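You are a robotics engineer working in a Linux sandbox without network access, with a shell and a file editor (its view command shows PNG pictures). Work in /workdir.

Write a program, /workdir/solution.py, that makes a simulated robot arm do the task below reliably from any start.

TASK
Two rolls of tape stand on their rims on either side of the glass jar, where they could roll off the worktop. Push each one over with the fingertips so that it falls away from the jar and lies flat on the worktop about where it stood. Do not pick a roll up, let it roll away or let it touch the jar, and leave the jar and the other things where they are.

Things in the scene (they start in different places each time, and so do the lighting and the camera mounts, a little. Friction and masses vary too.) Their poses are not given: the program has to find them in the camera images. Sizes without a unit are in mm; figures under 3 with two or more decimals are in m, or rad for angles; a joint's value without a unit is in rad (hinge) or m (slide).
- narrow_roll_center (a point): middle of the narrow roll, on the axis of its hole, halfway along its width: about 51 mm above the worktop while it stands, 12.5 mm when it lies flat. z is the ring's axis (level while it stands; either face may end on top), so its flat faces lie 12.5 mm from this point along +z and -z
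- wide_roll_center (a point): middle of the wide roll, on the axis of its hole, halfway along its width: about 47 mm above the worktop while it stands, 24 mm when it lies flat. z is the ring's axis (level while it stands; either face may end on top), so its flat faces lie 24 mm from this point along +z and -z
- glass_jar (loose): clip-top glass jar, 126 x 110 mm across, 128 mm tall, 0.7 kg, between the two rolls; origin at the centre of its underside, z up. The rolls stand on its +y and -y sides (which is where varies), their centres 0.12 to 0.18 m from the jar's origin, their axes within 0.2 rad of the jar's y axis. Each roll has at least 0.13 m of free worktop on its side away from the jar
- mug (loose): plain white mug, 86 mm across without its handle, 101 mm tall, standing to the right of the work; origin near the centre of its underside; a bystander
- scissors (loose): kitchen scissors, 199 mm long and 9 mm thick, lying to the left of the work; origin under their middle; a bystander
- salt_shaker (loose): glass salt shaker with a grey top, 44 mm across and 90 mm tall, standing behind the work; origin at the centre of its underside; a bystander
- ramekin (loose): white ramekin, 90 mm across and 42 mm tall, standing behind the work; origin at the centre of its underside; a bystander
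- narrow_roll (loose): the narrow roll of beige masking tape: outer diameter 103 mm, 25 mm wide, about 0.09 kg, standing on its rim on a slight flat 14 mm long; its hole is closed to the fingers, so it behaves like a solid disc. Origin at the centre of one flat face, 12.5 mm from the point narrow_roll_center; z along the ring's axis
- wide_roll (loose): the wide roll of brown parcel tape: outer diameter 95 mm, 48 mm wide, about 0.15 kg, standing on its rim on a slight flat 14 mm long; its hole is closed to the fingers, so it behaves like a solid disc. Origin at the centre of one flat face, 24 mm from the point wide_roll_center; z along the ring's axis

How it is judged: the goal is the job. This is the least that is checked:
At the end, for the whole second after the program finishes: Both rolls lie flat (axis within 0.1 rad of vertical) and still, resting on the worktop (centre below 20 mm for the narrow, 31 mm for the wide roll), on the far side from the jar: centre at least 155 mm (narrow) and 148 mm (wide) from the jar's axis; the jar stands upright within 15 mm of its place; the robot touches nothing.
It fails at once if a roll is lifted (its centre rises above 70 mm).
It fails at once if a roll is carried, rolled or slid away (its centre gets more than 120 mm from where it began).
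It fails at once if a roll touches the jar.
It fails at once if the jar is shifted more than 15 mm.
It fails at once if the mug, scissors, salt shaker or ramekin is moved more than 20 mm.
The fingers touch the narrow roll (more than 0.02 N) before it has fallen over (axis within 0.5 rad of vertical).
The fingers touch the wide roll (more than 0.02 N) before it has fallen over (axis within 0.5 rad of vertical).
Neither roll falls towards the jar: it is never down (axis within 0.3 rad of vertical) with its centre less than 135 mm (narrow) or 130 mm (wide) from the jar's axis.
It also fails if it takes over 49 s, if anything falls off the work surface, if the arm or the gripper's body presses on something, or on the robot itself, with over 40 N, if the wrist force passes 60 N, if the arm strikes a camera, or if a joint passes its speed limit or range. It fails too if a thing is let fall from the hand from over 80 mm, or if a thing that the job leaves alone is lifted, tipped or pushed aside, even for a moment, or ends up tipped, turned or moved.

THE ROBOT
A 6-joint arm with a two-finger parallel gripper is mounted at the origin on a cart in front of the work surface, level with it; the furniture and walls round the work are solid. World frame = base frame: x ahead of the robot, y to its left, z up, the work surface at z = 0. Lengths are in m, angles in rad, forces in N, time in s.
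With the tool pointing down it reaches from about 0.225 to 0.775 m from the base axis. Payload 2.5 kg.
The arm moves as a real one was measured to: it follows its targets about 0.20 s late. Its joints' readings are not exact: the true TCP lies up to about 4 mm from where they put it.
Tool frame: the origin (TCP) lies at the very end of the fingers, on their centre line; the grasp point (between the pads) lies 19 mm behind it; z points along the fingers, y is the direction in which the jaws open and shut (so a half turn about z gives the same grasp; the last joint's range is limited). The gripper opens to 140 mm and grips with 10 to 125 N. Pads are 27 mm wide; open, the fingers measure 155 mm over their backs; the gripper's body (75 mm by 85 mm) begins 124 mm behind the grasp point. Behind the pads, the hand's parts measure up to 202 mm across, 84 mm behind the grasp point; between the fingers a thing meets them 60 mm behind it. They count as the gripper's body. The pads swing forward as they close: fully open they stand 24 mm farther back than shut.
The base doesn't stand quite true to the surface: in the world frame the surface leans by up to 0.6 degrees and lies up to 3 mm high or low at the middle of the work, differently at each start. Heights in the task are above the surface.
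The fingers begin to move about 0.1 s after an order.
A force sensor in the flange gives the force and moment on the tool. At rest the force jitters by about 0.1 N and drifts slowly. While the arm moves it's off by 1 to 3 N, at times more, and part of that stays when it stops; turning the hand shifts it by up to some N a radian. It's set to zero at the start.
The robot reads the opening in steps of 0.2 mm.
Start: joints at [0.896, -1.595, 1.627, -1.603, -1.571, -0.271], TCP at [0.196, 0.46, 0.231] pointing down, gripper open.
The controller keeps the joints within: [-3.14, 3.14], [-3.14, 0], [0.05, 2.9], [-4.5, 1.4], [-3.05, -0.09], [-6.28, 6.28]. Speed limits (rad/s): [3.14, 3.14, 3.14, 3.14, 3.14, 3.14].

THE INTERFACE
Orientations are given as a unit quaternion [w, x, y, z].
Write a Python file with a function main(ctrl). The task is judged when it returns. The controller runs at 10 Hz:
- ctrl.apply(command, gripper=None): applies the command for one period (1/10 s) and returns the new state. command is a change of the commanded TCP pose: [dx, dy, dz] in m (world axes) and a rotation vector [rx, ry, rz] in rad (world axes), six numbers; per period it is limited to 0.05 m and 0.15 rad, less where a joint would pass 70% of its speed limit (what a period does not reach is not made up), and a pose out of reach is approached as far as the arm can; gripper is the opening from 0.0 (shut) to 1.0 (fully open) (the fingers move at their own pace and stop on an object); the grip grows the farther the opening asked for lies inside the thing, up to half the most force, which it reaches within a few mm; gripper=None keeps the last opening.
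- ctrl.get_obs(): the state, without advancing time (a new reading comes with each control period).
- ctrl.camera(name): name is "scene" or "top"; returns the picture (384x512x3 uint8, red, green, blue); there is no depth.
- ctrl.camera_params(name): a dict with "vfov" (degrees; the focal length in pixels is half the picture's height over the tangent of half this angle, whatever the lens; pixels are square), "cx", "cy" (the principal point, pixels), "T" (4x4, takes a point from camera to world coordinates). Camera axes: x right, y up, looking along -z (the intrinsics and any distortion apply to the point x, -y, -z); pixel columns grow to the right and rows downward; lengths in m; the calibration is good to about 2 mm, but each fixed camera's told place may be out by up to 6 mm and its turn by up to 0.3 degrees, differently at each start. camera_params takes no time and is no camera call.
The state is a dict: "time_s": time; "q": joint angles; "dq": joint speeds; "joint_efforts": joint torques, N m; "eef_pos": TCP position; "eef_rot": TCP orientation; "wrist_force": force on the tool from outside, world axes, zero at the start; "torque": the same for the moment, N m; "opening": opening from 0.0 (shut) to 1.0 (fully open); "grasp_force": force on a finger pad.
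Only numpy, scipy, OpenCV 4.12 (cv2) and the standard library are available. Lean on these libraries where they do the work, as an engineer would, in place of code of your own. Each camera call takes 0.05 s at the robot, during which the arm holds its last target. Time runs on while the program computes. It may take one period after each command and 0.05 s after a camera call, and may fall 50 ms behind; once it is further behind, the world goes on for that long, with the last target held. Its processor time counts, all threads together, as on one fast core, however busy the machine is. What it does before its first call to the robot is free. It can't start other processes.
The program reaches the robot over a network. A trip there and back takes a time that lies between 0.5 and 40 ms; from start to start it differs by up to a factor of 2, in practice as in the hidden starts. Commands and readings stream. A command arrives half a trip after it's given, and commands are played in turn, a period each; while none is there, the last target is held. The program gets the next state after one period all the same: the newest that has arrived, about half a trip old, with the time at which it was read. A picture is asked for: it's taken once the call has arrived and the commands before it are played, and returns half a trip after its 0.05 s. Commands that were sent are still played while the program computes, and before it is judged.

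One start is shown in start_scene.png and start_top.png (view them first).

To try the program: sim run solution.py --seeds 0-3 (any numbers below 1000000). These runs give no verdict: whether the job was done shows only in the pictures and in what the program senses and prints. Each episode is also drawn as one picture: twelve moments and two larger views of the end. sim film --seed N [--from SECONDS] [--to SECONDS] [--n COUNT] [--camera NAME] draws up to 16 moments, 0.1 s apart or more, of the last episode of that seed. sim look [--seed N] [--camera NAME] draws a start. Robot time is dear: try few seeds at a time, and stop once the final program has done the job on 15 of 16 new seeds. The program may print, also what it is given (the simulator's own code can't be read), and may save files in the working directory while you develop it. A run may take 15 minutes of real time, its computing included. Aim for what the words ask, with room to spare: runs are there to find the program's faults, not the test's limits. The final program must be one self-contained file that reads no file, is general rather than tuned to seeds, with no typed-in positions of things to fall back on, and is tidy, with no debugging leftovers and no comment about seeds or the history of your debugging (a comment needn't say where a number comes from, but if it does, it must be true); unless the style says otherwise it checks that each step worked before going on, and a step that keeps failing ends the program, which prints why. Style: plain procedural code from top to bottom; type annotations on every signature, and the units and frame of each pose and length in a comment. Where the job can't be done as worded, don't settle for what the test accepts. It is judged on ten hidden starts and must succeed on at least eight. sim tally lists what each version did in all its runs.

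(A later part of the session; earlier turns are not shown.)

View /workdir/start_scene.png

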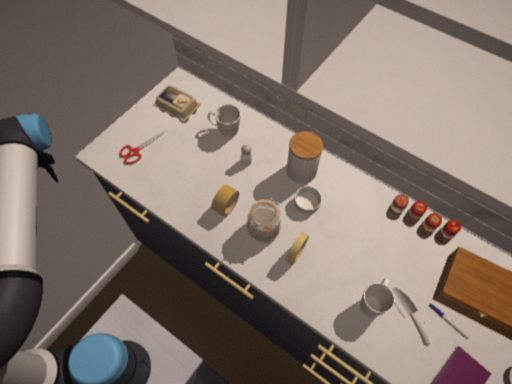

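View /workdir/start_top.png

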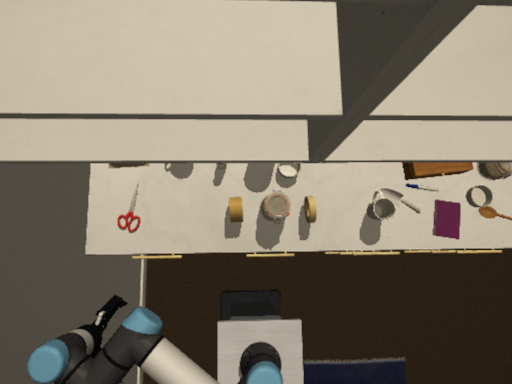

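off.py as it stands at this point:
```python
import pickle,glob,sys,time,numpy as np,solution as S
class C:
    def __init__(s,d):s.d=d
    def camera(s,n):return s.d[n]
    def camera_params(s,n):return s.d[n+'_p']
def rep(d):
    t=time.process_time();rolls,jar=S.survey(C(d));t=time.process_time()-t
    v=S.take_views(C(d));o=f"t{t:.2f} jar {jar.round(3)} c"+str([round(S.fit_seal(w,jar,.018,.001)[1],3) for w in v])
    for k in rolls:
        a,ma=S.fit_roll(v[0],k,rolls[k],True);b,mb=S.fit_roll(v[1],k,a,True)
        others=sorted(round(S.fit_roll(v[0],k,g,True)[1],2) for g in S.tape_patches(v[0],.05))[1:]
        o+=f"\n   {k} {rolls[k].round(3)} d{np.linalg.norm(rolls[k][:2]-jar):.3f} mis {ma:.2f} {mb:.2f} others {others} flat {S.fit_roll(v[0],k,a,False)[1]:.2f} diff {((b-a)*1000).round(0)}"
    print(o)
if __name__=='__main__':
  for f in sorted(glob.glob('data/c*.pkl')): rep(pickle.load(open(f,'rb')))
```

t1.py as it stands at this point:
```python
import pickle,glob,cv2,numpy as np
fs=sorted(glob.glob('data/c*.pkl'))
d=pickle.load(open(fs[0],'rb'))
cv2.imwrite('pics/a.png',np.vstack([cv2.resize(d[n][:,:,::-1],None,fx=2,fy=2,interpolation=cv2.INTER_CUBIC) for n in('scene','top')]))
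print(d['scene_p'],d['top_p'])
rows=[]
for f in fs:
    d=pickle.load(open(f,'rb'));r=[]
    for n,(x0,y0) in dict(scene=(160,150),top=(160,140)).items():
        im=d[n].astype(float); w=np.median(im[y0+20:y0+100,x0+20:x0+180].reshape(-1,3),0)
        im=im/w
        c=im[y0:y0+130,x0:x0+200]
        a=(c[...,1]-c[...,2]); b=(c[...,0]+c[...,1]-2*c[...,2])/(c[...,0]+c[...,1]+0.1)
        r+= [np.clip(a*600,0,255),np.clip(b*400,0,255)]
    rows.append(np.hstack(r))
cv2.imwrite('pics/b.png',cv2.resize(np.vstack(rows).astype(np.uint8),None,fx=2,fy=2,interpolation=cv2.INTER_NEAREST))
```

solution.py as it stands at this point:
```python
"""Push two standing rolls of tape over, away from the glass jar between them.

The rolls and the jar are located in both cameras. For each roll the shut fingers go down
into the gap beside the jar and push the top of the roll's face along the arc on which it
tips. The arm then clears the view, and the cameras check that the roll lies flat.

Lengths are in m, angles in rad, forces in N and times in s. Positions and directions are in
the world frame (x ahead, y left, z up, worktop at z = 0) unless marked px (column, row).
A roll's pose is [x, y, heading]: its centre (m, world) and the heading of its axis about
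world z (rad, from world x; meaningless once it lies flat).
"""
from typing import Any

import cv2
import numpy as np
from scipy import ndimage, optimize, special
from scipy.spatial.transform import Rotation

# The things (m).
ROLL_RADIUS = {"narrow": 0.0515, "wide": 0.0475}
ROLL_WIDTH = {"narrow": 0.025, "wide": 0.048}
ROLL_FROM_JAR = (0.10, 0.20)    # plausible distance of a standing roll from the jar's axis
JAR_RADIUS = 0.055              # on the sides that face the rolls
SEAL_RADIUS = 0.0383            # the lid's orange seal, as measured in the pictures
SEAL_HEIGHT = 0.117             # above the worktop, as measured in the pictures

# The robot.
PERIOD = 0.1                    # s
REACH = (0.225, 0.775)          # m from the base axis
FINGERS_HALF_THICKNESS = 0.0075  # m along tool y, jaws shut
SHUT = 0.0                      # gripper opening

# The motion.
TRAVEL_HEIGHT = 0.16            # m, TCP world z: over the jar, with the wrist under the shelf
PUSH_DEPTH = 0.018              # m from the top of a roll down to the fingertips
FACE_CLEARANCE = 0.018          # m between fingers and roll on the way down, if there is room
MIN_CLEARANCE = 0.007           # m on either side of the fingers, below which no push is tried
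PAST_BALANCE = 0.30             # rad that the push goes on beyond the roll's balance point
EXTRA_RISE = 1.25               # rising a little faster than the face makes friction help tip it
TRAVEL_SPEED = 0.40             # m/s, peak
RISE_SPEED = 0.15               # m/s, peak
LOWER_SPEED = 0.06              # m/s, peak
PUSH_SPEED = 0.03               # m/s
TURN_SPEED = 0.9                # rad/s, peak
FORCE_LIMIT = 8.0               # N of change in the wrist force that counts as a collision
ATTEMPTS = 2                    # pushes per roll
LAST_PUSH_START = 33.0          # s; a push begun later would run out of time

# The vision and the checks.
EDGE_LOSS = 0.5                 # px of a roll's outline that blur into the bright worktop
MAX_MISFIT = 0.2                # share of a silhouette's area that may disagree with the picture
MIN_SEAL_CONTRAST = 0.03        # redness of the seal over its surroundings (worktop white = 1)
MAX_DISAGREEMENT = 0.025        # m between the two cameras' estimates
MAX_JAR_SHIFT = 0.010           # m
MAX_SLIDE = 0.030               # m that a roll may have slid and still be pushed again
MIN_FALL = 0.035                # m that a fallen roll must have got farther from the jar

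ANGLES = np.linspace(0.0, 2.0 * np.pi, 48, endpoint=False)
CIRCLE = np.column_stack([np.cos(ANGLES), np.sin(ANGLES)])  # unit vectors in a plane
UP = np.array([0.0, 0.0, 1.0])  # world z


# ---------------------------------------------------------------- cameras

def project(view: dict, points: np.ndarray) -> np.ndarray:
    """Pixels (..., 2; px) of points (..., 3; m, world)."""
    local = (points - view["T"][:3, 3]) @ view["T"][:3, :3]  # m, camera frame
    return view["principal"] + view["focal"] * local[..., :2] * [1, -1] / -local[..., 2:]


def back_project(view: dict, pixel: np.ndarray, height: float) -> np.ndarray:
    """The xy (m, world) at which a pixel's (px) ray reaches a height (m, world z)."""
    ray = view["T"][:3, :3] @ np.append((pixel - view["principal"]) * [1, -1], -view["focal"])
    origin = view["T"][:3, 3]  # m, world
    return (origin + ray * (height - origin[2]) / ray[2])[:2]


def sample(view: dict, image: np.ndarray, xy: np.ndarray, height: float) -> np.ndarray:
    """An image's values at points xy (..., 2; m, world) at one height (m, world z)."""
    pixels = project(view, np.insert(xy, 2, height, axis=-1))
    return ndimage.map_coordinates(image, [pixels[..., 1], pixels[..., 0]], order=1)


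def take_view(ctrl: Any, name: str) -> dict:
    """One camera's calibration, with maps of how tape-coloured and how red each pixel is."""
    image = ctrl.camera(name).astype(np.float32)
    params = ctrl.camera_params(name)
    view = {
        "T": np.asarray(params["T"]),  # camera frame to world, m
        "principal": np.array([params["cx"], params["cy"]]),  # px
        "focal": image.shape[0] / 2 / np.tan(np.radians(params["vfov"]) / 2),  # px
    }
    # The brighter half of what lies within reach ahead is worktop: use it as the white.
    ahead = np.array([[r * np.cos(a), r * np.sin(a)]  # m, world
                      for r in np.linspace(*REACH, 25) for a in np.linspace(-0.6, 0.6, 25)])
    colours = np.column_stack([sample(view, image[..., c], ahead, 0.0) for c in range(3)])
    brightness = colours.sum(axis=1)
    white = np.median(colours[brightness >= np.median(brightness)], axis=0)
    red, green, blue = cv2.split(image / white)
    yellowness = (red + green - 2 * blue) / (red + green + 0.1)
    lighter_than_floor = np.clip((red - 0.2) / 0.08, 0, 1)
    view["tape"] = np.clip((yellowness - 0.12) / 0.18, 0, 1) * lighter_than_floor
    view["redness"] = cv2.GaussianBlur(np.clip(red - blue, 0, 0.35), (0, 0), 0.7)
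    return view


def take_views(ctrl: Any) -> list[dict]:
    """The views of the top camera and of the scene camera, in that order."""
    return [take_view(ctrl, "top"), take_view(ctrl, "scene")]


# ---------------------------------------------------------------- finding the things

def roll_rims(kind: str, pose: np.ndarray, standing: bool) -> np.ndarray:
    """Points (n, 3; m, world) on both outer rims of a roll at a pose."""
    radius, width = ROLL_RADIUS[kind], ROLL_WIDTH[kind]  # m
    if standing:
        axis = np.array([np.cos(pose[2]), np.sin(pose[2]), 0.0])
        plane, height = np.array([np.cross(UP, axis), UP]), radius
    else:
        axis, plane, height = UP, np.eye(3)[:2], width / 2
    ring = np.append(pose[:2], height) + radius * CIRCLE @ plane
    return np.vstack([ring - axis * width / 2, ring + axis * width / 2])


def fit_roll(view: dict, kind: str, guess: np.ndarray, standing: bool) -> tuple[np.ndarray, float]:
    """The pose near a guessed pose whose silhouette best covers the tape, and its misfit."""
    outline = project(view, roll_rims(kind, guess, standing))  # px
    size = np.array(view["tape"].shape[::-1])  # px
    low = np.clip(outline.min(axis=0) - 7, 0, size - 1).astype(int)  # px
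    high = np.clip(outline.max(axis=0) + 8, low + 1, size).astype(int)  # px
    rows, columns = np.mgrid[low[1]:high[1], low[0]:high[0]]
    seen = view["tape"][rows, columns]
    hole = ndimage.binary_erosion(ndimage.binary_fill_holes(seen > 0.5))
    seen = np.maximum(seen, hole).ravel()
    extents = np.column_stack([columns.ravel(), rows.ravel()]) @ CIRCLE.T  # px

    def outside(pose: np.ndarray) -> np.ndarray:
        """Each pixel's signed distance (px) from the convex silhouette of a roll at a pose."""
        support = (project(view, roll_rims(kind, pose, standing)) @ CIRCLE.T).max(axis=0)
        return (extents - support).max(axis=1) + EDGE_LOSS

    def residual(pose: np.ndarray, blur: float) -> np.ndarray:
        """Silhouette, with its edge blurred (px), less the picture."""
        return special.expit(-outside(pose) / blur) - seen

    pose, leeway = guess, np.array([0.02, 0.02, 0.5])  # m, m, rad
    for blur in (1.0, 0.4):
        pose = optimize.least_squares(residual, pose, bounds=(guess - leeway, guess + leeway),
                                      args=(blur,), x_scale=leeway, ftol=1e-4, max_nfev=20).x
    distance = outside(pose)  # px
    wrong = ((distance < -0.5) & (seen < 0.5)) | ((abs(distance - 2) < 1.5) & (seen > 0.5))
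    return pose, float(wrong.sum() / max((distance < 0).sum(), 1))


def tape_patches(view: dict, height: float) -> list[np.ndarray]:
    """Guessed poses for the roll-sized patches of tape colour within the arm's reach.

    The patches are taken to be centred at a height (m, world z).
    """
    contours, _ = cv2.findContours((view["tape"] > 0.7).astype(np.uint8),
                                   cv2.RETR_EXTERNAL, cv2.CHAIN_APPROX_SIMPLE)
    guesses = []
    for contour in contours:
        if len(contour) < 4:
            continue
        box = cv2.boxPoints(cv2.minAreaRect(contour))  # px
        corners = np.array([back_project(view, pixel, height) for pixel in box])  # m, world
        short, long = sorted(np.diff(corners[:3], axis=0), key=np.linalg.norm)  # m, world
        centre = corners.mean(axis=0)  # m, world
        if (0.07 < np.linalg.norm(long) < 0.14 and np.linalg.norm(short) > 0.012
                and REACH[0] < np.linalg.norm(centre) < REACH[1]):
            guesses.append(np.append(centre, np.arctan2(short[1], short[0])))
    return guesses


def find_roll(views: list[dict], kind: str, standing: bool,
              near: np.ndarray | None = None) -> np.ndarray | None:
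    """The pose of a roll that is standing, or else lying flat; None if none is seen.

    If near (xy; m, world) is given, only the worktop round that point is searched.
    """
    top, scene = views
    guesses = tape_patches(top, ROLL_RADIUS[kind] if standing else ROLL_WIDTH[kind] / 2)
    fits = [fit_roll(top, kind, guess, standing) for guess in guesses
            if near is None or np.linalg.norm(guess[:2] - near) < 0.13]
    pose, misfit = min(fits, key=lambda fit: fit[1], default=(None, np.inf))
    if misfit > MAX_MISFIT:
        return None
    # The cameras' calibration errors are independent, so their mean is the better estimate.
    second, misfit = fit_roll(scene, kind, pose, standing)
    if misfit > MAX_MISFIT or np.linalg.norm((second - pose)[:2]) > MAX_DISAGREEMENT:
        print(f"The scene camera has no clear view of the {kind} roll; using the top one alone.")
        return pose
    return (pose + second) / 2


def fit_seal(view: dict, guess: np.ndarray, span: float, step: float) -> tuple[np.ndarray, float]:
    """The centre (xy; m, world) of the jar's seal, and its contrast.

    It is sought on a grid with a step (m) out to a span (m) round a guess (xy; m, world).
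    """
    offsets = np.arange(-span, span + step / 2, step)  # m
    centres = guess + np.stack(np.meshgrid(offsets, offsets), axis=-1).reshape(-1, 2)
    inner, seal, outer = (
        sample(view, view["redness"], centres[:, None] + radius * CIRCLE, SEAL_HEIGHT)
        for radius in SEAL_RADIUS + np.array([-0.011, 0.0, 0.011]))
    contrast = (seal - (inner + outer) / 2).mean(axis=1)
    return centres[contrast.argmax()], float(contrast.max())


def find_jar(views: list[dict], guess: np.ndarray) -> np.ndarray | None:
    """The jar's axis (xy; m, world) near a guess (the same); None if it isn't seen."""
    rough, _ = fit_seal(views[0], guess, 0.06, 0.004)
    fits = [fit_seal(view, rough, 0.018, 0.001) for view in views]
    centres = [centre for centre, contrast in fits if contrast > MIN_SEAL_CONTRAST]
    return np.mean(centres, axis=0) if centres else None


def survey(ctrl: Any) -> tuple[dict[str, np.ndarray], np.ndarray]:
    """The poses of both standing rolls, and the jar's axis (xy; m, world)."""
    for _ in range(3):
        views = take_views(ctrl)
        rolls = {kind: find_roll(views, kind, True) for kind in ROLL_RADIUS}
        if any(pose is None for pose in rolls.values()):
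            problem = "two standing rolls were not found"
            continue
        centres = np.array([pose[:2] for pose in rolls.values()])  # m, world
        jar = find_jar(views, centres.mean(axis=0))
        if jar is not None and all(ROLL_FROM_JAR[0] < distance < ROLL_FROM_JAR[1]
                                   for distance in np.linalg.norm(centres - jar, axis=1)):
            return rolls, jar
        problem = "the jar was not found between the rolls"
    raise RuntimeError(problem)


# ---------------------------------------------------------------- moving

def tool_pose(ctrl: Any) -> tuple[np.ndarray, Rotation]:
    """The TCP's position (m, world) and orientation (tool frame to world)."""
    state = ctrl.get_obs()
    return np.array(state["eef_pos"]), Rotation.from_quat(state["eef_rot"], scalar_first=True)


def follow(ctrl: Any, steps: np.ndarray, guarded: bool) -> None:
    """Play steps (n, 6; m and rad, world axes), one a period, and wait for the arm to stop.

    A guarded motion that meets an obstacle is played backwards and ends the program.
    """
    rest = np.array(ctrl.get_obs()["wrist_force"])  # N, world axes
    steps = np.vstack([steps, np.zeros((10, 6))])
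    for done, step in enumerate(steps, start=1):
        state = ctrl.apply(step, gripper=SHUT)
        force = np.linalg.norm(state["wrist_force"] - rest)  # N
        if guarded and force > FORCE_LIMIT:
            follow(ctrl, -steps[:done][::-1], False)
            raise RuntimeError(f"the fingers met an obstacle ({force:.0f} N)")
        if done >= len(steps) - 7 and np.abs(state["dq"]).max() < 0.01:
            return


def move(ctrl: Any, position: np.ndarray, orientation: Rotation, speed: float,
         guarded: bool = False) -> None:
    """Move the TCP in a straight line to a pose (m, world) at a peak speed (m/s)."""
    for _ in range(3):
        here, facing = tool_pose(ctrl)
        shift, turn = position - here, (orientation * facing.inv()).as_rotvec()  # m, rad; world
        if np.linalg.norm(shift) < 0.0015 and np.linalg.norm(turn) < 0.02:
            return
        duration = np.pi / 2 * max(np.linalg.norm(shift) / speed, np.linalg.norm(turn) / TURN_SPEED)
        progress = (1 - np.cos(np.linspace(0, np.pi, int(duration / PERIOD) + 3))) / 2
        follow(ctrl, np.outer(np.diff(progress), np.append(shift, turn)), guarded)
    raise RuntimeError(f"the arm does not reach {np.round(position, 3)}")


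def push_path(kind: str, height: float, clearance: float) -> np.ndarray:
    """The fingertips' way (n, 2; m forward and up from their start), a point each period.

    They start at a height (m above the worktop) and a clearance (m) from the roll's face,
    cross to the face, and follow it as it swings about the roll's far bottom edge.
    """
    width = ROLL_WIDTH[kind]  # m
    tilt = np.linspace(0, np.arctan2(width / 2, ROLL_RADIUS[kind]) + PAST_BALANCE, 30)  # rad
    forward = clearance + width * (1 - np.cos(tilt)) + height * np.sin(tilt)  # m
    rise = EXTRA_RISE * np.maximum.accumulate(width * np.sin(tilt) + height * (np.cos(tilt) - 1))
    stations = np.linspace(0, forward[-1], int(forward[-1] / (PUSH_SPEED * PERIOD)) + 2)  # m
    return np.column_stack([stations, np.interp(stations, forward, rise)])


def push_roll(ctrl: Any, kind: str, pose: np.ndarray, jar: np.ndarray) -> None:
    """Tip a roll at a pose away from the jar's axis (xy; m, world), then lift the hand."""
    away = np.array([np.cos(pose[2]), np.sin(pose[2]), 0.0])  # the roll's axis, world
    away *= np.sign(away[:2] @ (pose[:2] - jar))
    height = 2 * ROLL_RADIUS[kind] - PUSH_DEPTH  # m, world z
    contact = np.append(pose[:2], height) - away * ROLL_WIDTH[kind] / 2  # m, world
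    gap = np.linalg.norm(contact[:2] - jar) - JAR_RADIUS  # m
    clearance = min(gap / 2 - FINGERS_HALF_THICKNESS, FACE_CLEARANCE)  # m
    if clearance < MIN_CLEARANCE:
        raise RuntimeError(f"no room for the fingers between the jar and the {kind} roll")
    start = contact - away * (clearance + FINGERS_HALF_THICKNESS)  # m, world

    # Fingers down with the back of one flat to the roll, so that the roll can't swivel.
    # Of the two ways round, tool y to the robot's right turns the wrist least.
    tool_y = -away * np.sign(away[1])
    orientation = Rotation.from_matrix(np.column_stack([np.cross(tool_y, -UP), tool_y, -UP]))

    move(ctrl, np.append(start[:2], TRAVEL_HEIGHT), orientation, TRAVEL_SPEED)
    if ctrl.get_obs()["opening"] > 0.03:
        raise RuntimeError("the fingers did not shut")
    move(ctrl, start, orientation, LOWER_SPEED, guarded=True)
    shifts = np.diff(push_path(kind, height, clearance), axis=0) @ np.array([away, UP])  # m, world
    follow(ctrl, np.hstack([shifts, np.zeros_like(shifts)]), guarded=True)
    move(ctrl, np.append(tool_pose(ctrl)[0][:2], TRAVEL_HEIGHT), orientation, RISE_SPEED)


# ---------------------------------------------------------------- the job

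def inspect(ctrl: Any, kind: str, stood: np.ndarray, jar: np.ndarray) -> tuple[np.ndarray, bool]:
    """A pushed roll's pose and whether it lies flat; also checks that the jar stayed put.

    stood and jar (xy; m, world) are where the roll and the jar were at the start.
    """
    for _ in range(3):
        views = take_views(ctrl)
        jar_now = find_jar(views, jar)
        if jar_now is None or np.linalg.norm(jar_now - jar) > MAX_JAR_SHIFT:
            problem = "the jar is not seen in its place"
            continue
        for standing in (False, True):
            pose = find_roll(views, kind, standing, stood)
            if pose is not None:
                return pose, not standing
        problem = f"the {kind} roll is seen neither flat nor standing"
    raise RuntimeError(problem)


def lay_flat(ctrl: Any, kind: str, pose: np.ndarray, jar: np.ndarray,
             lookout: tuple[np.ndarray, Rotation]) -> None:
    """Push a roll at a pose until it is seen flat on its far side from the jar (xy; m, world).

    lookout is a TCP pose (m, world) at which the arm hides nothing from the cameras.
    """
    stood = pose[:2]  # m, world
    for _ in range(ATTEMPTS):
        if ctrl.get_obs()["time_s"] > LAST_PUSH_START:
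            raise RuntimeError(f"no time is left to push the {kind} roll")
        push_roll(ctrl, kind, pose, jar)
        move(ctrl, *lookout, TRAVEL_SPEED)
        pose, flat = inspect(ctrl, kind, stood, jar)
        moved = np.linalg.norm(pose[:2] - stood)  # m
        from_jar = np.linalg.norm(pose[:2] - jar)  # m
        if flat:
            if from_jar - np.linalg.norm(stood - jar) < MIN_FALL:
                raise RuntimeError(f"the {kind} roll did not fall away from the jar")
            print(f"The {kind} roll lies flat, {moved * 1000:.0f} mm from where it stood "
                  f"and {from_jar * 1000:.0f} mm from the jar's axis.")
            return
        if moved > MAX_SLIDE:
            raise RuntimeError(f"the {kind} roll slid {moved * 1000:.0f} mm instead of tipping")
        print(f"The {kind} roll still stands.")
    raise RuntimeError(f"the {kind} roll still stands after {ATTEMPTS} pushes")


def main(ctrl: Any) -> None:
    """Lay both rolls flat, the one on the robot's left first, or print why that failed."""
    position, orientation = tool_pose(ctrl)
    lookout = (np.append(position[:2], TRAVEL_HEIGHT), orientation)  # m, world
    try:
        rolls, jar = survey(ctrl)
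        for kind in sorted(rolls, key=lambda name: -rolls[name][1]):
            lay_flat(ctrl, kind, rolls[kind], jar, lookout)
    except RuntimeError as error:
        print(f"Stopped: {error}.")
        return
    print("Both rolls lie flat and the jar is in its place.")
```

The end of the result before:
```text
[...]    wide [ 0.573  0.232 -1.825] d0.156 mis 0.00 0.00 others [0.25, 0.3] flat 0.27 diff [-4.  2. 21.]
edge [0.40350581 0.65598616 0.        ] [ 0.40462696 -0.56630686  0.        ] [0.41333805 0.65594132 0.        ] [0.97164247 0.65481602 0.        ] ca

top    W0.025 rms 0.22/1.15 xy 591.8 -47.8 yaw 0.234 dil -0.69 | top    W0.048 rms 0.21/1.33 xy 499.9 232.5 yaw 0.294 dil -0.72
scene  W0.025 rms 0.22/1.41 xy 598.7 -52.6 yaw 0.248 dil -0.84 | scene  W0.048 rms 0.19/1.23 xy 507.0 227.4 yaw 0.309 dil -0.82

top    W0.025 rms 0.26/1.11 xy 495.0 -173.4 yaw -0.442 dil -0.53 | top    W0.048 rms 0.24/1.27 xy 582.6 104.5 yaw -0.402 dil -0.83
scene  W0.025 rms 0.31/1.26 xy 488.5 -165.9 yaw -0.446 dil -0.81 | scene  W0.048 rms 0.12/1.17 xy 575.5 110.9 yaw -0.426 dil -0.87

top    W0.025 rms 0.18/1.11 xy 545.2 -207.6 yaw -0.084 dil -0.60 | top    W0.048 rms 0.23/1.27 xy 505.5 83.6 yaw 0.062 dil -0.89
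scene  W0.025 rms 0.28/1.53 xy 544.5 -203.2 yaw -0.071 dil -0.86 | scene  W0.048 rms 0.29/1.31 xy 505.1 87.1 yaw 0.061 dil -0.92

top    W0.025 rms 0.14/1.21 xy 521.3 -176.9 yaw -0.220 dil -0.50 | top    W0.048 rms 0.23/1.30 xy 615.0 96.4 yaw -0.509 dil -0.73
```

```bash
cd /workdir; sed -i 's/^MAX_MISFIT = 0.2   /MAX_MISFIT = 0.15  /' solution.py; mkdir -p logs; cat > tail.py <<'E'

_main=main
def main(ctrl):
    import pickle,time
    log=[];pics=[]
    class W:
        def __getattr__(s,n): return getattr(ctrl,n)
        def apply(s,c,gripper=None):
            o=ctrl.apply(c,gripper=gripper);log.append((np.array(c),o));return o
        def camera(s,n):
            i=ctrl.camera(n);pics.append((n,i,ctrl.camera_params(n)));return i
    _main(W())
    f=f"logs/{time.time_ns()}.pkl";pickle.dump((log,pics),open(f,'wb'));print(f)
E
cat solution.py tail.py > dbg.py; sim run dbg.py --seeds 3; ls pics
```

```text
seed 3: ran (27.29 s, 0.29 s of it while the program computed)
  peaks (forces smoothed over 0.04 s; joint_speed as a share of its limit): {'wrist_N': 0.74, 'joint_speed': 0.31}
  printed:
    The wide roll lies flat, 73 mm from where it stood and 218 mm from the jar's axis.
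    The narrow roll lies flat, 72 mm from where it stood and 220 mm from the jar's axis.
    Both rolls lie flat and the jar is in its place.
    logs/1799221040394510167.pkl
seed 3 drawn, picture: /workdir/pics/film_9_3.png
1 run
a.png
b.png
film_9_3.png
look_1.png
look_2.png
m_scene.png
m_top.png
```

View /workdir/pics/film_9_3.png

```bash
cd /workdir; cat > lg.py <<'E'
import pickle,sys,numpy as np
np.set_printoptions(suppress=True,linewidth=200)
log,pics=pickle.load(open(sys.argv[1],'rb'))
for c,o in log[::2]: print(f"{o['time_s']:.1f}",(c[:3]*1e3).round(1),(o['eef_pos']*1e3).round(1),o['wrist_force'].round(1),round(o['opening'],3),abs(o['dq']).max().round(3))
E
python3 lg.py logs/*.pkl
```

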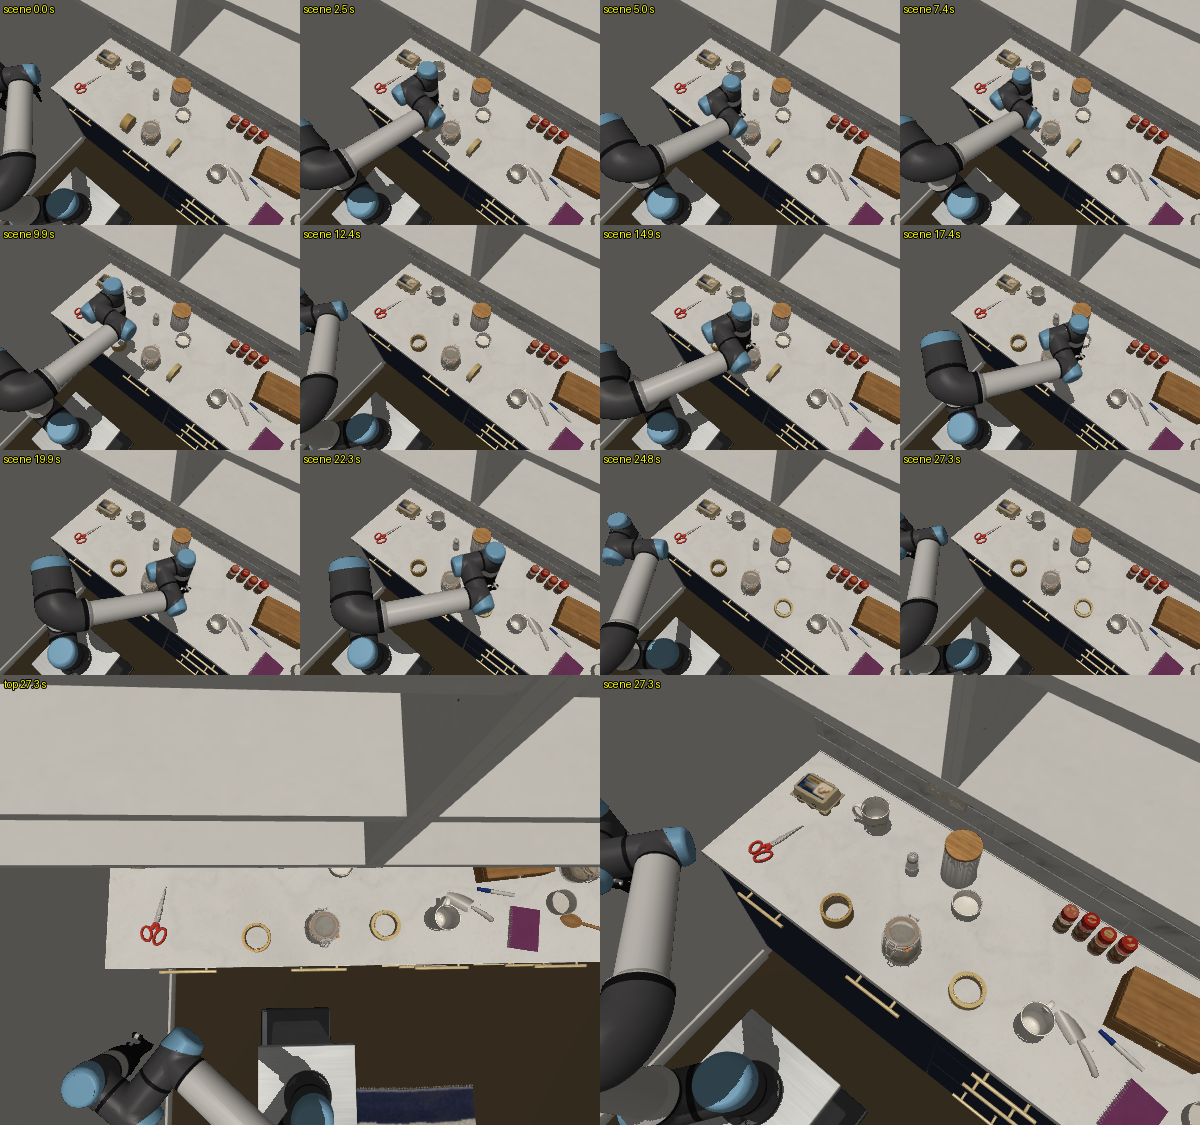

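```text
0.4 [ 1.6 -2.2 -0.4] [196.5 459.7 231.2] [-0.1  0.1 -0.1] 1.001 0.006
0.6 [  7.8 -10.6  -1.8] [199.6 455.5 230.4] [-0.8  0.4  0.1] 0.692 0.124
0.8 [ 13.4 -18.1  -3. ] [212.6 438.3 227.6] [-0.8  0.4 -0.8] 0.334 0.325
1.0 [ 17.8 -24.2  -4.1] [236.8 406.4 222.4] [-0.1  0.7 -0.6] 0.004 0.536
1.2 [ 20.9 -28.3  -4.8] [270.4 361.8 214.8] [ 0.   0.1 -0.2] 0.0 0.722
1.4 [ 22.2 -30.2  -5.1] [310.6 308.1 205.7] [-0.1 -0.6  0.7] 0.0 0.838
1.6 [ 21.8 -29.5  -5. ] [354.2 249.7 195.8] [-0.2 -1.3  0.2] 0.0 0.844
1.8 [ 19.6 -26.5  -4.5] [397.4 191.  185.9] [ 0.7 -1.5  0. ] 0.0 0.744
2.0 [ 15.8 -21.4  -3.6] [436.9 136.7 176.9] [ 0.9 -2.2  0.1] 0.0 0.58
2.2 [ 10.7 -14.5  -2.4] [469.6  91.2 169.3] [ 0.4 -1.5 -1. ] 0.0 0.401
2.4 [ 4.7 -6.4 -1.1] [493.   58.5 163.8] [ 0.7 -2.1 -0. ] 0.0 0.232
2.6 [0. 0. 0.] [505.2  41.2 160.8] [ 0.5 -2.2 -0.4] 0.0 0.081
2.8 [0. 0. 0.] [508.4  36.7 160.1] [ 0.5 -1.9 -0.3] 0.0 0.013
3.0 [ 0.  -0.  -0.4] [508.8  36.1 160. ] [ 0.3 -2.  -0.3] 0.0 0.003
3.2 [ 0.  -0.  -1.9] [508.9  36.  159.2] [ 0.3 -1.5 -0.1] 0.0 0.024
3.4 [ 0.  -0.  -3.3] [509.   36.  156.2] [ 0.4 -2.1 -0. ] 0.0 0.058
3.6 [ 0.  -0.  -4.4] [509.   35.9 150.3] [ 0.1 -1.7  0.1] 0.0 0.093
3.8 [ 0.  -0.  -5.2] [509.   35.9 142.2] [ 0.6 -1.9  0.1] 0.0 0.119
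4.0 [ 0.  -0.  -5.6] [509.   35.9 132.2] [ 0.4 -2.1  0.4] 0.0 0.139
4.2 [ 0.  -0.  -5.6] [509.   35.8 121.3] [ 0.8 -1.7 -0.1] 0.0 0.148
4.4 [ 0.  -0.  -5.2] [509.1  35.8 110.2] [ 0.4 -2.3  0.2] 0.0 0.147
4.6 [ 0.  -0.  -4.4] [509.1  35.8  99.7] [ 0.3 -1.6 -0. ] 0.0 0.133
4.8 [ 0.  -0.  -3.3] [509.   35.7  90.5] [ 0.1 -1.9 -0.4] 0.0 0.111
5.0 [ 0.  -0.  -1.9] [509.1  35.7  83.5] [ 0.1 -1.7 -0.4] 0.0 0.078
5.2 [ 0.  -0.  -0.4] [509.1  35.7  79. ] [ 0.5 -2.1 -0.4] 0.0 0.041
5.4 [0. 0. 0.] [509.1  35.7  77.3] [ 0.4 -1.9 -0.4] 0.0 0.01
5.6 [-0.2  2.9  0. ] [509.1  35.8  77. ] [ 0.5 -2.  -0.2] 0.0 0.009
5.8 [-0.2  2.9  0. ] [508.8  39.   77. ] [ 1.  -2.3 -0.3] 0.0 0.049
6.0 [-0.2  2.9  0. ] [508.5  44.4  77. ] [ 0.8 -2.  -0.4] 0.0 0.057
6.2 [-0.2  2.9  1.9] [508.1  50.2  77. ] [ 0.5 -2.3 -0.2] 0.0 0.058
6.4 [-0.2  2.9  1.9] [507.6  56.1  79.1] [ 0.3 -1.8 -0.8] 0.0 0.058
6.6 [-0.2  2.9  1.5] [507.2  61.9  82.6] [ 0.5 -2.  -0.4] -0.0 0.058
6.8 [-0.2  2.9  1.2] [506.8  67.7  85.9] [ 0.6 -2.1 -0.3] -0.0 0.059
7.0 [-0.2  2.9  1. ] [506.3  73.6  88.5] [ 0.4 -2.1 -0.6] -0.0 0.058
7.2 [-0.2  2.9  0.7] [506.   79.4  90.6] [ 0.2 -2.4 -0.6] -0.0 0.059
7.4 [-0.2  2.9  0.5] [505.5  85.3  92.2] [ 0.1 -2.3 -0.1] -0.0 0.059
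7.6 [-0.2  2.9  0.2] [505.1  91.1  93.3] [ 0.6 -2.3 -0.4] -0.0 0.058
7.8 [-0.2  2.9  0. ] [504.7  97.   93.9] [ 0.3 -2.6 -0.6] -0.0 0.058
8.0 [-0.2  2.9  0. ] [504.2 102.8  94.1] [ 0.4 -1.8 -0.6] -0.0 0.058
8.2 [-0.2  2.9  0. ] [503.8 108.6  94.1] [ 0.6 -2.4 -0.6] -0.0 0.058
8.4 [-0.2  2.9  0. ] [503.4 114.5  94.1] [ 0.4 -2.3 -0.3] -0.0 0.059
8.6 [0. 0. 0.] [503.  119.2  94.1] [ 0.7 -2.  -0.5] -0.0 0.024
8.8 [0.  0.  2.5] [502.9 120.3  94.2] [ 0.4 -1.7 -0.6] -0.0 0.011
9.0 [ 0.   0.  10.7] [502.8 120.4  98.8] [ 1.  -2.1 -0.9] -0.0 0.143
9.2 [ 0.   0.  12.6] [503.  120.4 115.8] [ 0.7 -2.  -0.4] -0.0 0.287
9.4 [0.  0.  7.1] [503.2 120.4 138.7] [-0.1 -1.7 -0.2] -0.0 0.278
9.6 [0. 0. 0.] [503.2 120.4 154.8] [ 0.5 -2.   0.2] -0.0 0.121
9.8 [0. 0. 0.] [503.  120.4 159.3] [ 0.4 -1.9 -0.2] -0.0 0.021
10.0 [-1.7  1.9  0. ] [502.9 120.4 159.9] [ 0.5 -1.9 -0.6] -0.0 0.005
10.2 [-8.4  9.3  0. ] [499.5 124.2 159.9] [ 0.8 -2.5 -0.3] -0.0 0.086
10.4 [-14.3  15.8   0. ] [486.  139.4 160. ] [ 1.  -1.9 -0.4] 0.0 0.228
10.6 [-18.9  21.    0. ] [460.9 167.8 160.1] [ 0.9 -2.  -0.7] -0.0 0.386
10.8 [-21.9  24.2   0. ] [426.1 207.1 160.2] [ 0.5 -1.5 -1.5] -0.0 0.544
11.0 [-22.9  25.4   0. ] [384.6 253.7 160.2] [ 1.4 -1.6 -0.3] -0.0 0.672
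11.2 [-21.9  24.2   0. ] [340.  303.4 160.2] [ 0.6 -0.5 -0.8] -0.0 0.734
11.4 [-18.9  21.    0. ] [296.2 351.8 160.2] [0.8 0.  0. ] -0.0 0.701
11.6 [-14.3  15.8   0. ] [257.  394.6 160.3] [-0.3  0.2  0.1] -0.0 0.583
11.8 [-8.4  9.3  0. ] [225.9 428.3 160.3] [-0.4 -0.3 -0.5] -0.0 0.408
12.0 [-1.7  1.9  0. ] [205.9 449.8 160.3] [-0.4  0.3 -0.8] -0.0 0.21
12.2 [0. 0. 0.] [198.  458.1 160.2] [0.2 0.  0.1] -0.0 0.048
12.4 [0. 0. 0.] [196.6 459.6 160.3] [-0.1 -0.3 -0.2] -0.0 0.007
12.8 [ 2.9 -5.1 -0. ] [196.8 459.1 160.3] [-0.3  0.1 -0.3] -0.0 0.032
13.0 [  6.6 -11.8  -0. ] [201.3 451.  160.2] [-0.   0.7 -0.3] -0.0 0.157
13.2 [ 10.  -17.9  -0. ] [212.8 430.9 160.3] [-0.4  0.5 -0.5] -0.0 0.314
13.4 [ 13.  -23.2  -0. ] [231.4 398.5 160.4] [-0.1 -0.3  0.6] -0.0 0.486
13.6 [ 15.4 -27.5  -0. ] [256.2 355.2 160.5] [-0.8 -0.1 -1.8] -0.0 0.662
13.8 [ 17.1 -30.6  -0. ] [286.1 302.8 160.4] [-0.2 -1.   0.9] -0.0 0.818
14.0 [ 18.1 -32.4  -0. ] [319.7 243.8 160.3] [-0.9 -0.   0. ] -0.0 0.912
14.2 [ 18.3 -32.8  -0. ] [355.4 180.7 160.2] [ 0.  -0.7 -0.3] -0.0 0.911
14.4 [ 17.7 -31.7  -0. ] [391.7 116.  160.3] [ 0.3 -0.6  0.4] -0.0 0.814
14.6 [ 16.4 -29.2  -0. ] [427.1  52.4 160.4] [ 0.9 -2.   0.1] -0.0 0.663
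14.8 [ 14.3 -25.5  -0. ] [459.9  -7.3 160.5] [ 0.5 -2.1 -0.5] -0.0 0.506
15.0 [ 11.6 -20.6  -0. ] [489.1 -60.3 160.6] [ 0.7 -2.  -0.3] -0.0 0.401
15.2 [  8.3 -14.9  -0. ] [ 513.1 -104.3  160.4] [ 0.8 -1.6  0.4] 0.0 0.362
15.4 [ 4.8 -8.5 -0. ] [ 531.1 -137.3  160.2] [ 1.1 -2.  -0.2] -0.0 0.278
15.6 [ 1.  -1.7 -0. ] [ 542.2 -157.7  160. ] [ 0.3 -1.7 -0.5] -0.0 0.152
15.8 [0. 0. 0.] [ 546.5 -165.5  160. ] [ 0.8 -2.2 -0.3] -0.0 0.034
16.0 [0. 0. 0.] [ 547.3 -166.8  160. ] [ 0.5 -2.4 -0. ] -0.0 0.006
16.2 [ 0.  -0.  -1.2] [ 547.4 -167.1  159.8] [ 0.4 -2.4 -0.1] -0.0 0.009
16.4 [ 0.  -0.  -2.8] [ 547.4 -167.1  157.9] [ 0.4 -2.2 -0. ] -0.0 0.042
16.6 [ 0.  -0.  -4.1] [ 547.4 -167.1  153.1] [ 0.  -1.9 -0.2] -0.0 0.078
16.8 [ 0.  -0.  -5.1] [ 547.4 -167.1  145.6] [ 0.4 -2.1 -0.1] -0.0 0.109
17.0 [ 0.  -0.  -5.5] [ 547.5 -167.2  136.1] [ 0.3 -2.2 -0.1] -0.0 0.129
17.2 [ 0.  -0.  -5.5] [ 547.5 -167.2  125.3] [ 0.7 -1.7 -0.3] -0.0 0.137
17.4 [ 0.  -0.  -5.1] [ 547.5 -167.2  114.4] [ 0.1 -2.3 -0.1] -0.0 0.135
17.6 [ 0.  -0.  -4.1] [ 547.5 -167.2  104.1] [ 0.4 -2.1 -0.2] -0.0 0.121
17.8 [ 0.  -0.  -2.8] [ 547.5 -167.3   95.5] [ 0.5 -1.9 -0.3] -0.0 0.095
18.0 [ 0.  -0.  -1.2] [ 547.5 -167.3   89.2] [ 0.4 -2.3 -0.2] -0.0 0.06
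18.2 [0. 0. 0.] [ 547.5 -167.3   86. ] [ 0.7 -2.7 -0.2] -0.0 0.022
18.4 [0. 0. 0.] [ 547.5 -167.3   85.1] [ 0.9 -2.6  0.1] -0.0 0.003
18.6 [-0.2 -3.   0. ] [ 547.4 -168.4   85. ] [ 0.7 -2.2 -0.3] -0.0 0.028
18.8 [-0.2 -3.   0. ] [ 547.1 -173.3   85. ] [ 0.5 -1.9 -0.5] -0.0 0.044
19.0 [-0.2 -3.   0. ] [ 546.7 -179.    85. ] [ 0.2 -1.7 -0.1] -0.0 0.046
19.2 [-0.2 -3.   0.9] [ 546.2 -184.9   85.4] [ 0.1 -2.3 -0.2] -0.0 0.046
19.4 [-0.2 -3.   0.6] [ 545.8 -190.8   86.8] [ 0.4 -2.3 -0.4] -0.0 0.046
19.6 [-0.2 -3.   0.4] [ 545.4 -196.7   88.2] [ 0.6 -1.8 -0.4] -0.0 0.046
19.8 [-0.2 -3.   0.1] [ 545.  -202.6   89. ] [ 0.7 -2.5 -0.3] -0.0 0.045
20.0 [-0.2 -3.   0. ] [ 544.5 -208.5   89.4] [ 0.2 -1.6  0. ] -0.0 0.045
20.2 [-0.2 -3.   0. ] [ 544.1 -214.5   89.5] [ 0.4 -2.4 -0.4] -0.0 0.046
20.4 [-0.2 -3.   0. ] [ 543.7 -220.3   89.5] [ 0.3 -2.  -0.7] -0.0 0.045
20.6 [-0.2 -3.   0. ] [ 543.3 -226.2   89.5] [ 0.7 -1.8 -0.2] -0.0 0.044
20.8 [0. 0. 0.] [ 542.9 -231.    89.5] [ 0.2 -2.4 -0.3] -0.0 0.018
21.0 [0.  0.  2.1] [ 542.8 -232.1   89.5] [ 0.5 -1.9 -0.5] -0.0 0.008
21.2 [0.  0.  9.4] [ 542.7 -232.2   93.5] [ 0.7 -1.8 -1. ] -0.0 0.116
21.4 [ 0.   0.  12.2] [ 542.8 -232.2  108.4] [ 0.2 -2.2 -0.9] -0.0 0.245
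21.6 [0.  0.  9.4] [ 543.  -232.3  130.5] [ 0.2 -1.9  0. ] -0.0 0.275
21.8 [0.  0.  2.1] [ 543.  -232.4  149.8] [ 0.5 -1.9 -0.1] -0.0 0.178
22.0 [0. 0. 0.] [ 542.9 -232.3  158.3] [ 0.4 -2.3 -0.4] -0.0 0.046
22.2 [0. 0. 0.] [ 542.8 -232.3  159.8] [ 0.4 -2.1 -0.5] -0.0 0.007
22.4 [-2.5  5.   0. ] [ 542.4 -231.5  159.9] [ 0.2 -2.3 -0.5] -0.0 0.035
22.6 [-5.7 11.4  0. ] [ 538.5 -223.7  159.9] [ 0.8 -3.1 -0.1] -0.0 0.162
22.8 [-8.7 17.5  0. ] [ 528.8 -204.   160.1] [ 1.2 -2.5 -0.3] -0.0 0.293
23.0 [-11.4  22.8   0. ] [ 513.2 -172.2  160.2] [ 1.1 -2.5 -0.3] -0.0 0.389
23.2 [-13.7  27.3   0. ] [ 492.1 -129.3  160.5] [ 1.  -2.4  0.9] -0.0 0.432
23.4 [-15.4  30.7   0. ] [466.4 -77.  160.6] [ 1.3 -2.2 -0.2] -0.0 0.457
23.6 [-16.5  32.9   0. ] [437.1 -17.3 160.7] [ 0.6 -2.2 -1.1] -0.0 0.58
23.8 [-17.   33.9   0. ] [405.2  47.5 160.5] [ 0.6 -1.3 -0.6] -0.0 0.75
24.0 [-16.8  33.6   0. ] [372.  114.6 160.3] [ 0.6 -1.7 -0.6] -0.0 0.897
24.2 [-16.  32.   0.] [338.7 181.4 160.2] [ 0.6 -0.6 -0.6] -0.0 0.967
24.4 [-14.6  29.1   0. ] [306.4 245.4 160.3] [ 0.2 -0.  -0.1] -0.0 0.931
24.6 [-12.6  25.2   0. ] [276.4 304.5 160.4] [ 0.3 -0.4  0.4] -0.0 0.804
24.8 [-10.1  20.2   0. ] [249.8 356.5 160.5] [ 0.2 -0.1  0.1] -0.0 0.637
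25.0 [-7.3 14.5  0. ] [227.8 399.3 160.5] [-0.2  1.2 -0.8] -0.0 0.462
25.2 [-4.1  8.3  0. ] [211.4 431.1 160.4] [0.9 0.1 0.2] -0.0 0.297
25.4 [-0.8  1.7  0. ] [201.2 450.8 160.3] [ 0.3  0.3 -0.2] -0.0 0.145
25.6 [0. 0. 0.] [197.2 458.3 160.2] [-0.1 -0.  -0.5] -0.0 0.033
25.8 [0. 0. 0.] [196.5 459.6 160.2] [ 0.1 -0.2 -0. ] -0.0 0.005
```

```bash
cd /workdir; python3 - <<'E'
s=open('solution.py').read()
a=s.index("    top, scene = views\n");b=s.index("def fit_seal")
s=s[:a]+'''    height = ROLL_RADIUS[kind] if standing else ROLL_WIDTH[kind] / 2  # m, world z of its centre
    for first, other in (views, views[::-1]):
        fits = [fit_roll(first, kind, guess, standing) for guess in tape_patches(first, height)
                if near is None or np.linalg.norm(guess[:2] - near) < SEARCH_RADIUS]
        pose, misfit = min(fits, key=lambda fit: fit[1], default=(None, np.inf))
        if misfit > MAX_MISFIT:
            continue
        # The cameras' calibration errors are independent, so their mean is the better estimate.
        second, misfit = fit_roll(other, kind, pose, standing)
        if misfit < MAX_SECOND_MISFIT:
            return (pose + second) / 2
        if misfit < np.inf:
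            pass
    return None


'''+s[b:]
open('/tmp/draft.py','w').write(s)
E
cat > off2.py <<'E'
import pickle,glob,sys,numpy as np,cv2,solution as S
from off import C
rows=[]
for f in sys.argv[1:]:
    log,pics=pickle.load(open(f,'rb'))
    ds=[{n:i for n,i,p in pics[k:k+2]}|{n+'_p':p for n,i,p in pics[k:k+2]} for k in range(0,len(pics),2)]
    rolls,jar=S.survey(C(ds[0]));v0=S.take_views(C(ds[0]));v=S.take_views(C(ds[-1]));print(f,len(ds),'jar shift',((S.find_jar(v,jar)-jar)*1e3).round(1))
    for k in rolls:
        o=f"  {k} {rolls[k].round(3)} d {np.linalg.norm(rolls[k][:2]-jar):.3f} standfit {[round(S.fit_roll(w,k,rolls[k],True)[1],2) for w in v0]}"
        for w in v:
            for st in (False,True):
                o+=f" {'S' if st else 'F'}"+str([round(S.fit_roll(w,k,g,st)[1],2) for g in S.tape_patches(w,S.ROLL_RADIUS[k] if st else S.ROLL_WIDTH[k]/2) if np.linalg.norm(g[:2]-rolls[k][:2])<.13])
        o+=' | flat fit on standing '+str([[round(S.fit_roll(w,k,g,False)[1],2) for g in S.tape_patches(w,S.ROLL_WIDTH[k]/2) if np.linalg.norm(g[:2]-rolls[k][:2])<.13] for w in v0])
        print(o)
    r=[]
    for w,n in zip(v,('top','scene')):
        r+=[ds[-1][n][140:290,150:370,::-1],cv2.cvtColor((w['tape'][140:290,150:370]*255).astype(np.uint8),cv2.COLOR_GRAY2BGR)]
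    rows.append(np.hstack(r))
cv2.imwrite('pics/b.png',cv2.resize(np.vstack(rows),None,fx=2,fy=2))
E
sim run dbg.py --seeds 0,2,7 ; python3 off2.py logs/*.pkl
```

View /workdir/pics/b.png

```text
seed 0: ran (29.02 s, 0.34 s of it while the program computed)
  peaks (forces smoothed over 0.04 s; joint_speed as a share of its limit): {'wrist_N': 1.13, 'joint_speed': 0.32}
  printed:
    The wide roll lies flat, 74 mm from where it stood and 230 mm from the jar's axis.
    The narrow roll lies flat, 71 mm from where it stood and 204 mm from the jar's axis.
    Both rolls lie flat and the jar is in its place.
    logs/1799221096832144353.pkl
seed 2: ran (28.47 s, 0.36 s of it while the program computed)
  peaks (forces smoothed over 0.04 s; joint_speed as a share of its limit): {'wrist_N': 0.58, 'joint_speed': 0.34}
  printed:
    The wide roll lies flat, 78 mm from where it stood and 229 mm from the jar's axis.
    The narrow roll lies flat, 75 mm from where it stood and 213 mm from the jar's axis.
    Both rolls lie flat and the jar is in its place.
    logs/1799221095479793154.pkl
seed 7: ran (27.48 s, 0.4 s of it while the program computed)
  peaks (forces smoothed over 0.04 s; joint_speed as a share of its limit): {'wrist_N': 0.99, 'joint_speed': 0.29}
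  printed:
    The wide roll lies flat, 76 mm from where it stood and 231 mm from the jar's axis.
    The narrow roll lies flat, 72 mm from where it stood and 213 mm from the jar's axis.
    Both rolls lie flat and the jar is in its place.
    logs/1799221095173490642.pkl
seed 0 drawn, picture: /workdir/pics/film_12_0.png
seed 2 drawn, picture: /workdir/pics/film_12_2.png
seed 7 drawn, picture: /workdir/pics/film_12_7.png
3 run
logs/1799221040394510167.pkl 3 jar shift [0.5 0. ]
  narrow [ 0.545 -0.205 -1.643] d 0.148 standfit [0.0, 0.0] F[0.0] S[0.53] F[0.0] S[0.34] | flat fit on standing [[0.46], [0.54]]
  wide [ 0.505  0.085 -1.498] d 0.146 standfit [0.0, 0.0] F[0.0] S[0.34] F[0.0] S[0.17] | flat fit on standing [[0.32], [0.17]]
logs/1799221095173490642.pkl 3 jar shift [0. 0.]
  narrow [ 0.544 -0.064 -1.595] d 0.141 standfit [0.0, 0.02] F[0.0] S[0.55] F[0.0] S[0.28] | flat fit on standing [[0.54], [0.46]]
  wide [ 0.573  0.232 -1.826] d 0.156 standfit [0.0, 0.01] F[0.0] S[0.27] F[0.01] S[0.09] | flat fit on standing [[0.27], [0.09]]
logs/1799221095479793154.pkl 3 jar shift [-0.5  0.5]
  narrow [ 0.492 -0.169 -2.005] d 0.137 standfit [0.0, 0.0] F[0.01] S[0.51] F[0.0] S[0.89] | flat fit on standing [[0.49], [0.39]]
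  wide [ 0.579  0.107 -1.992] d 0.153 standfit [0.0, 0.0] F[0.0] S[0.32] F[0.0] S[0.16] | flat fit on standing [[0.29], [0.11]]
logs/1799221096832144353.pkl 3 jar shift [0. 0.]
  narrow [ 0.518 -0.176 -1.771] d 0.133 standfit [0.0, 0.09] F[0.0] S[0.55] F[0.0] S[0.34] | flat fit on standing [[0.47], [0.51]]
  wide [ 0.613  0.099 -2.074] d 0.157 standfit [0.0, 0.01] F[0.0] S[0.36] F[0.0] S[0.15] | flat fit on standing [[0.3], [0.11]]
```

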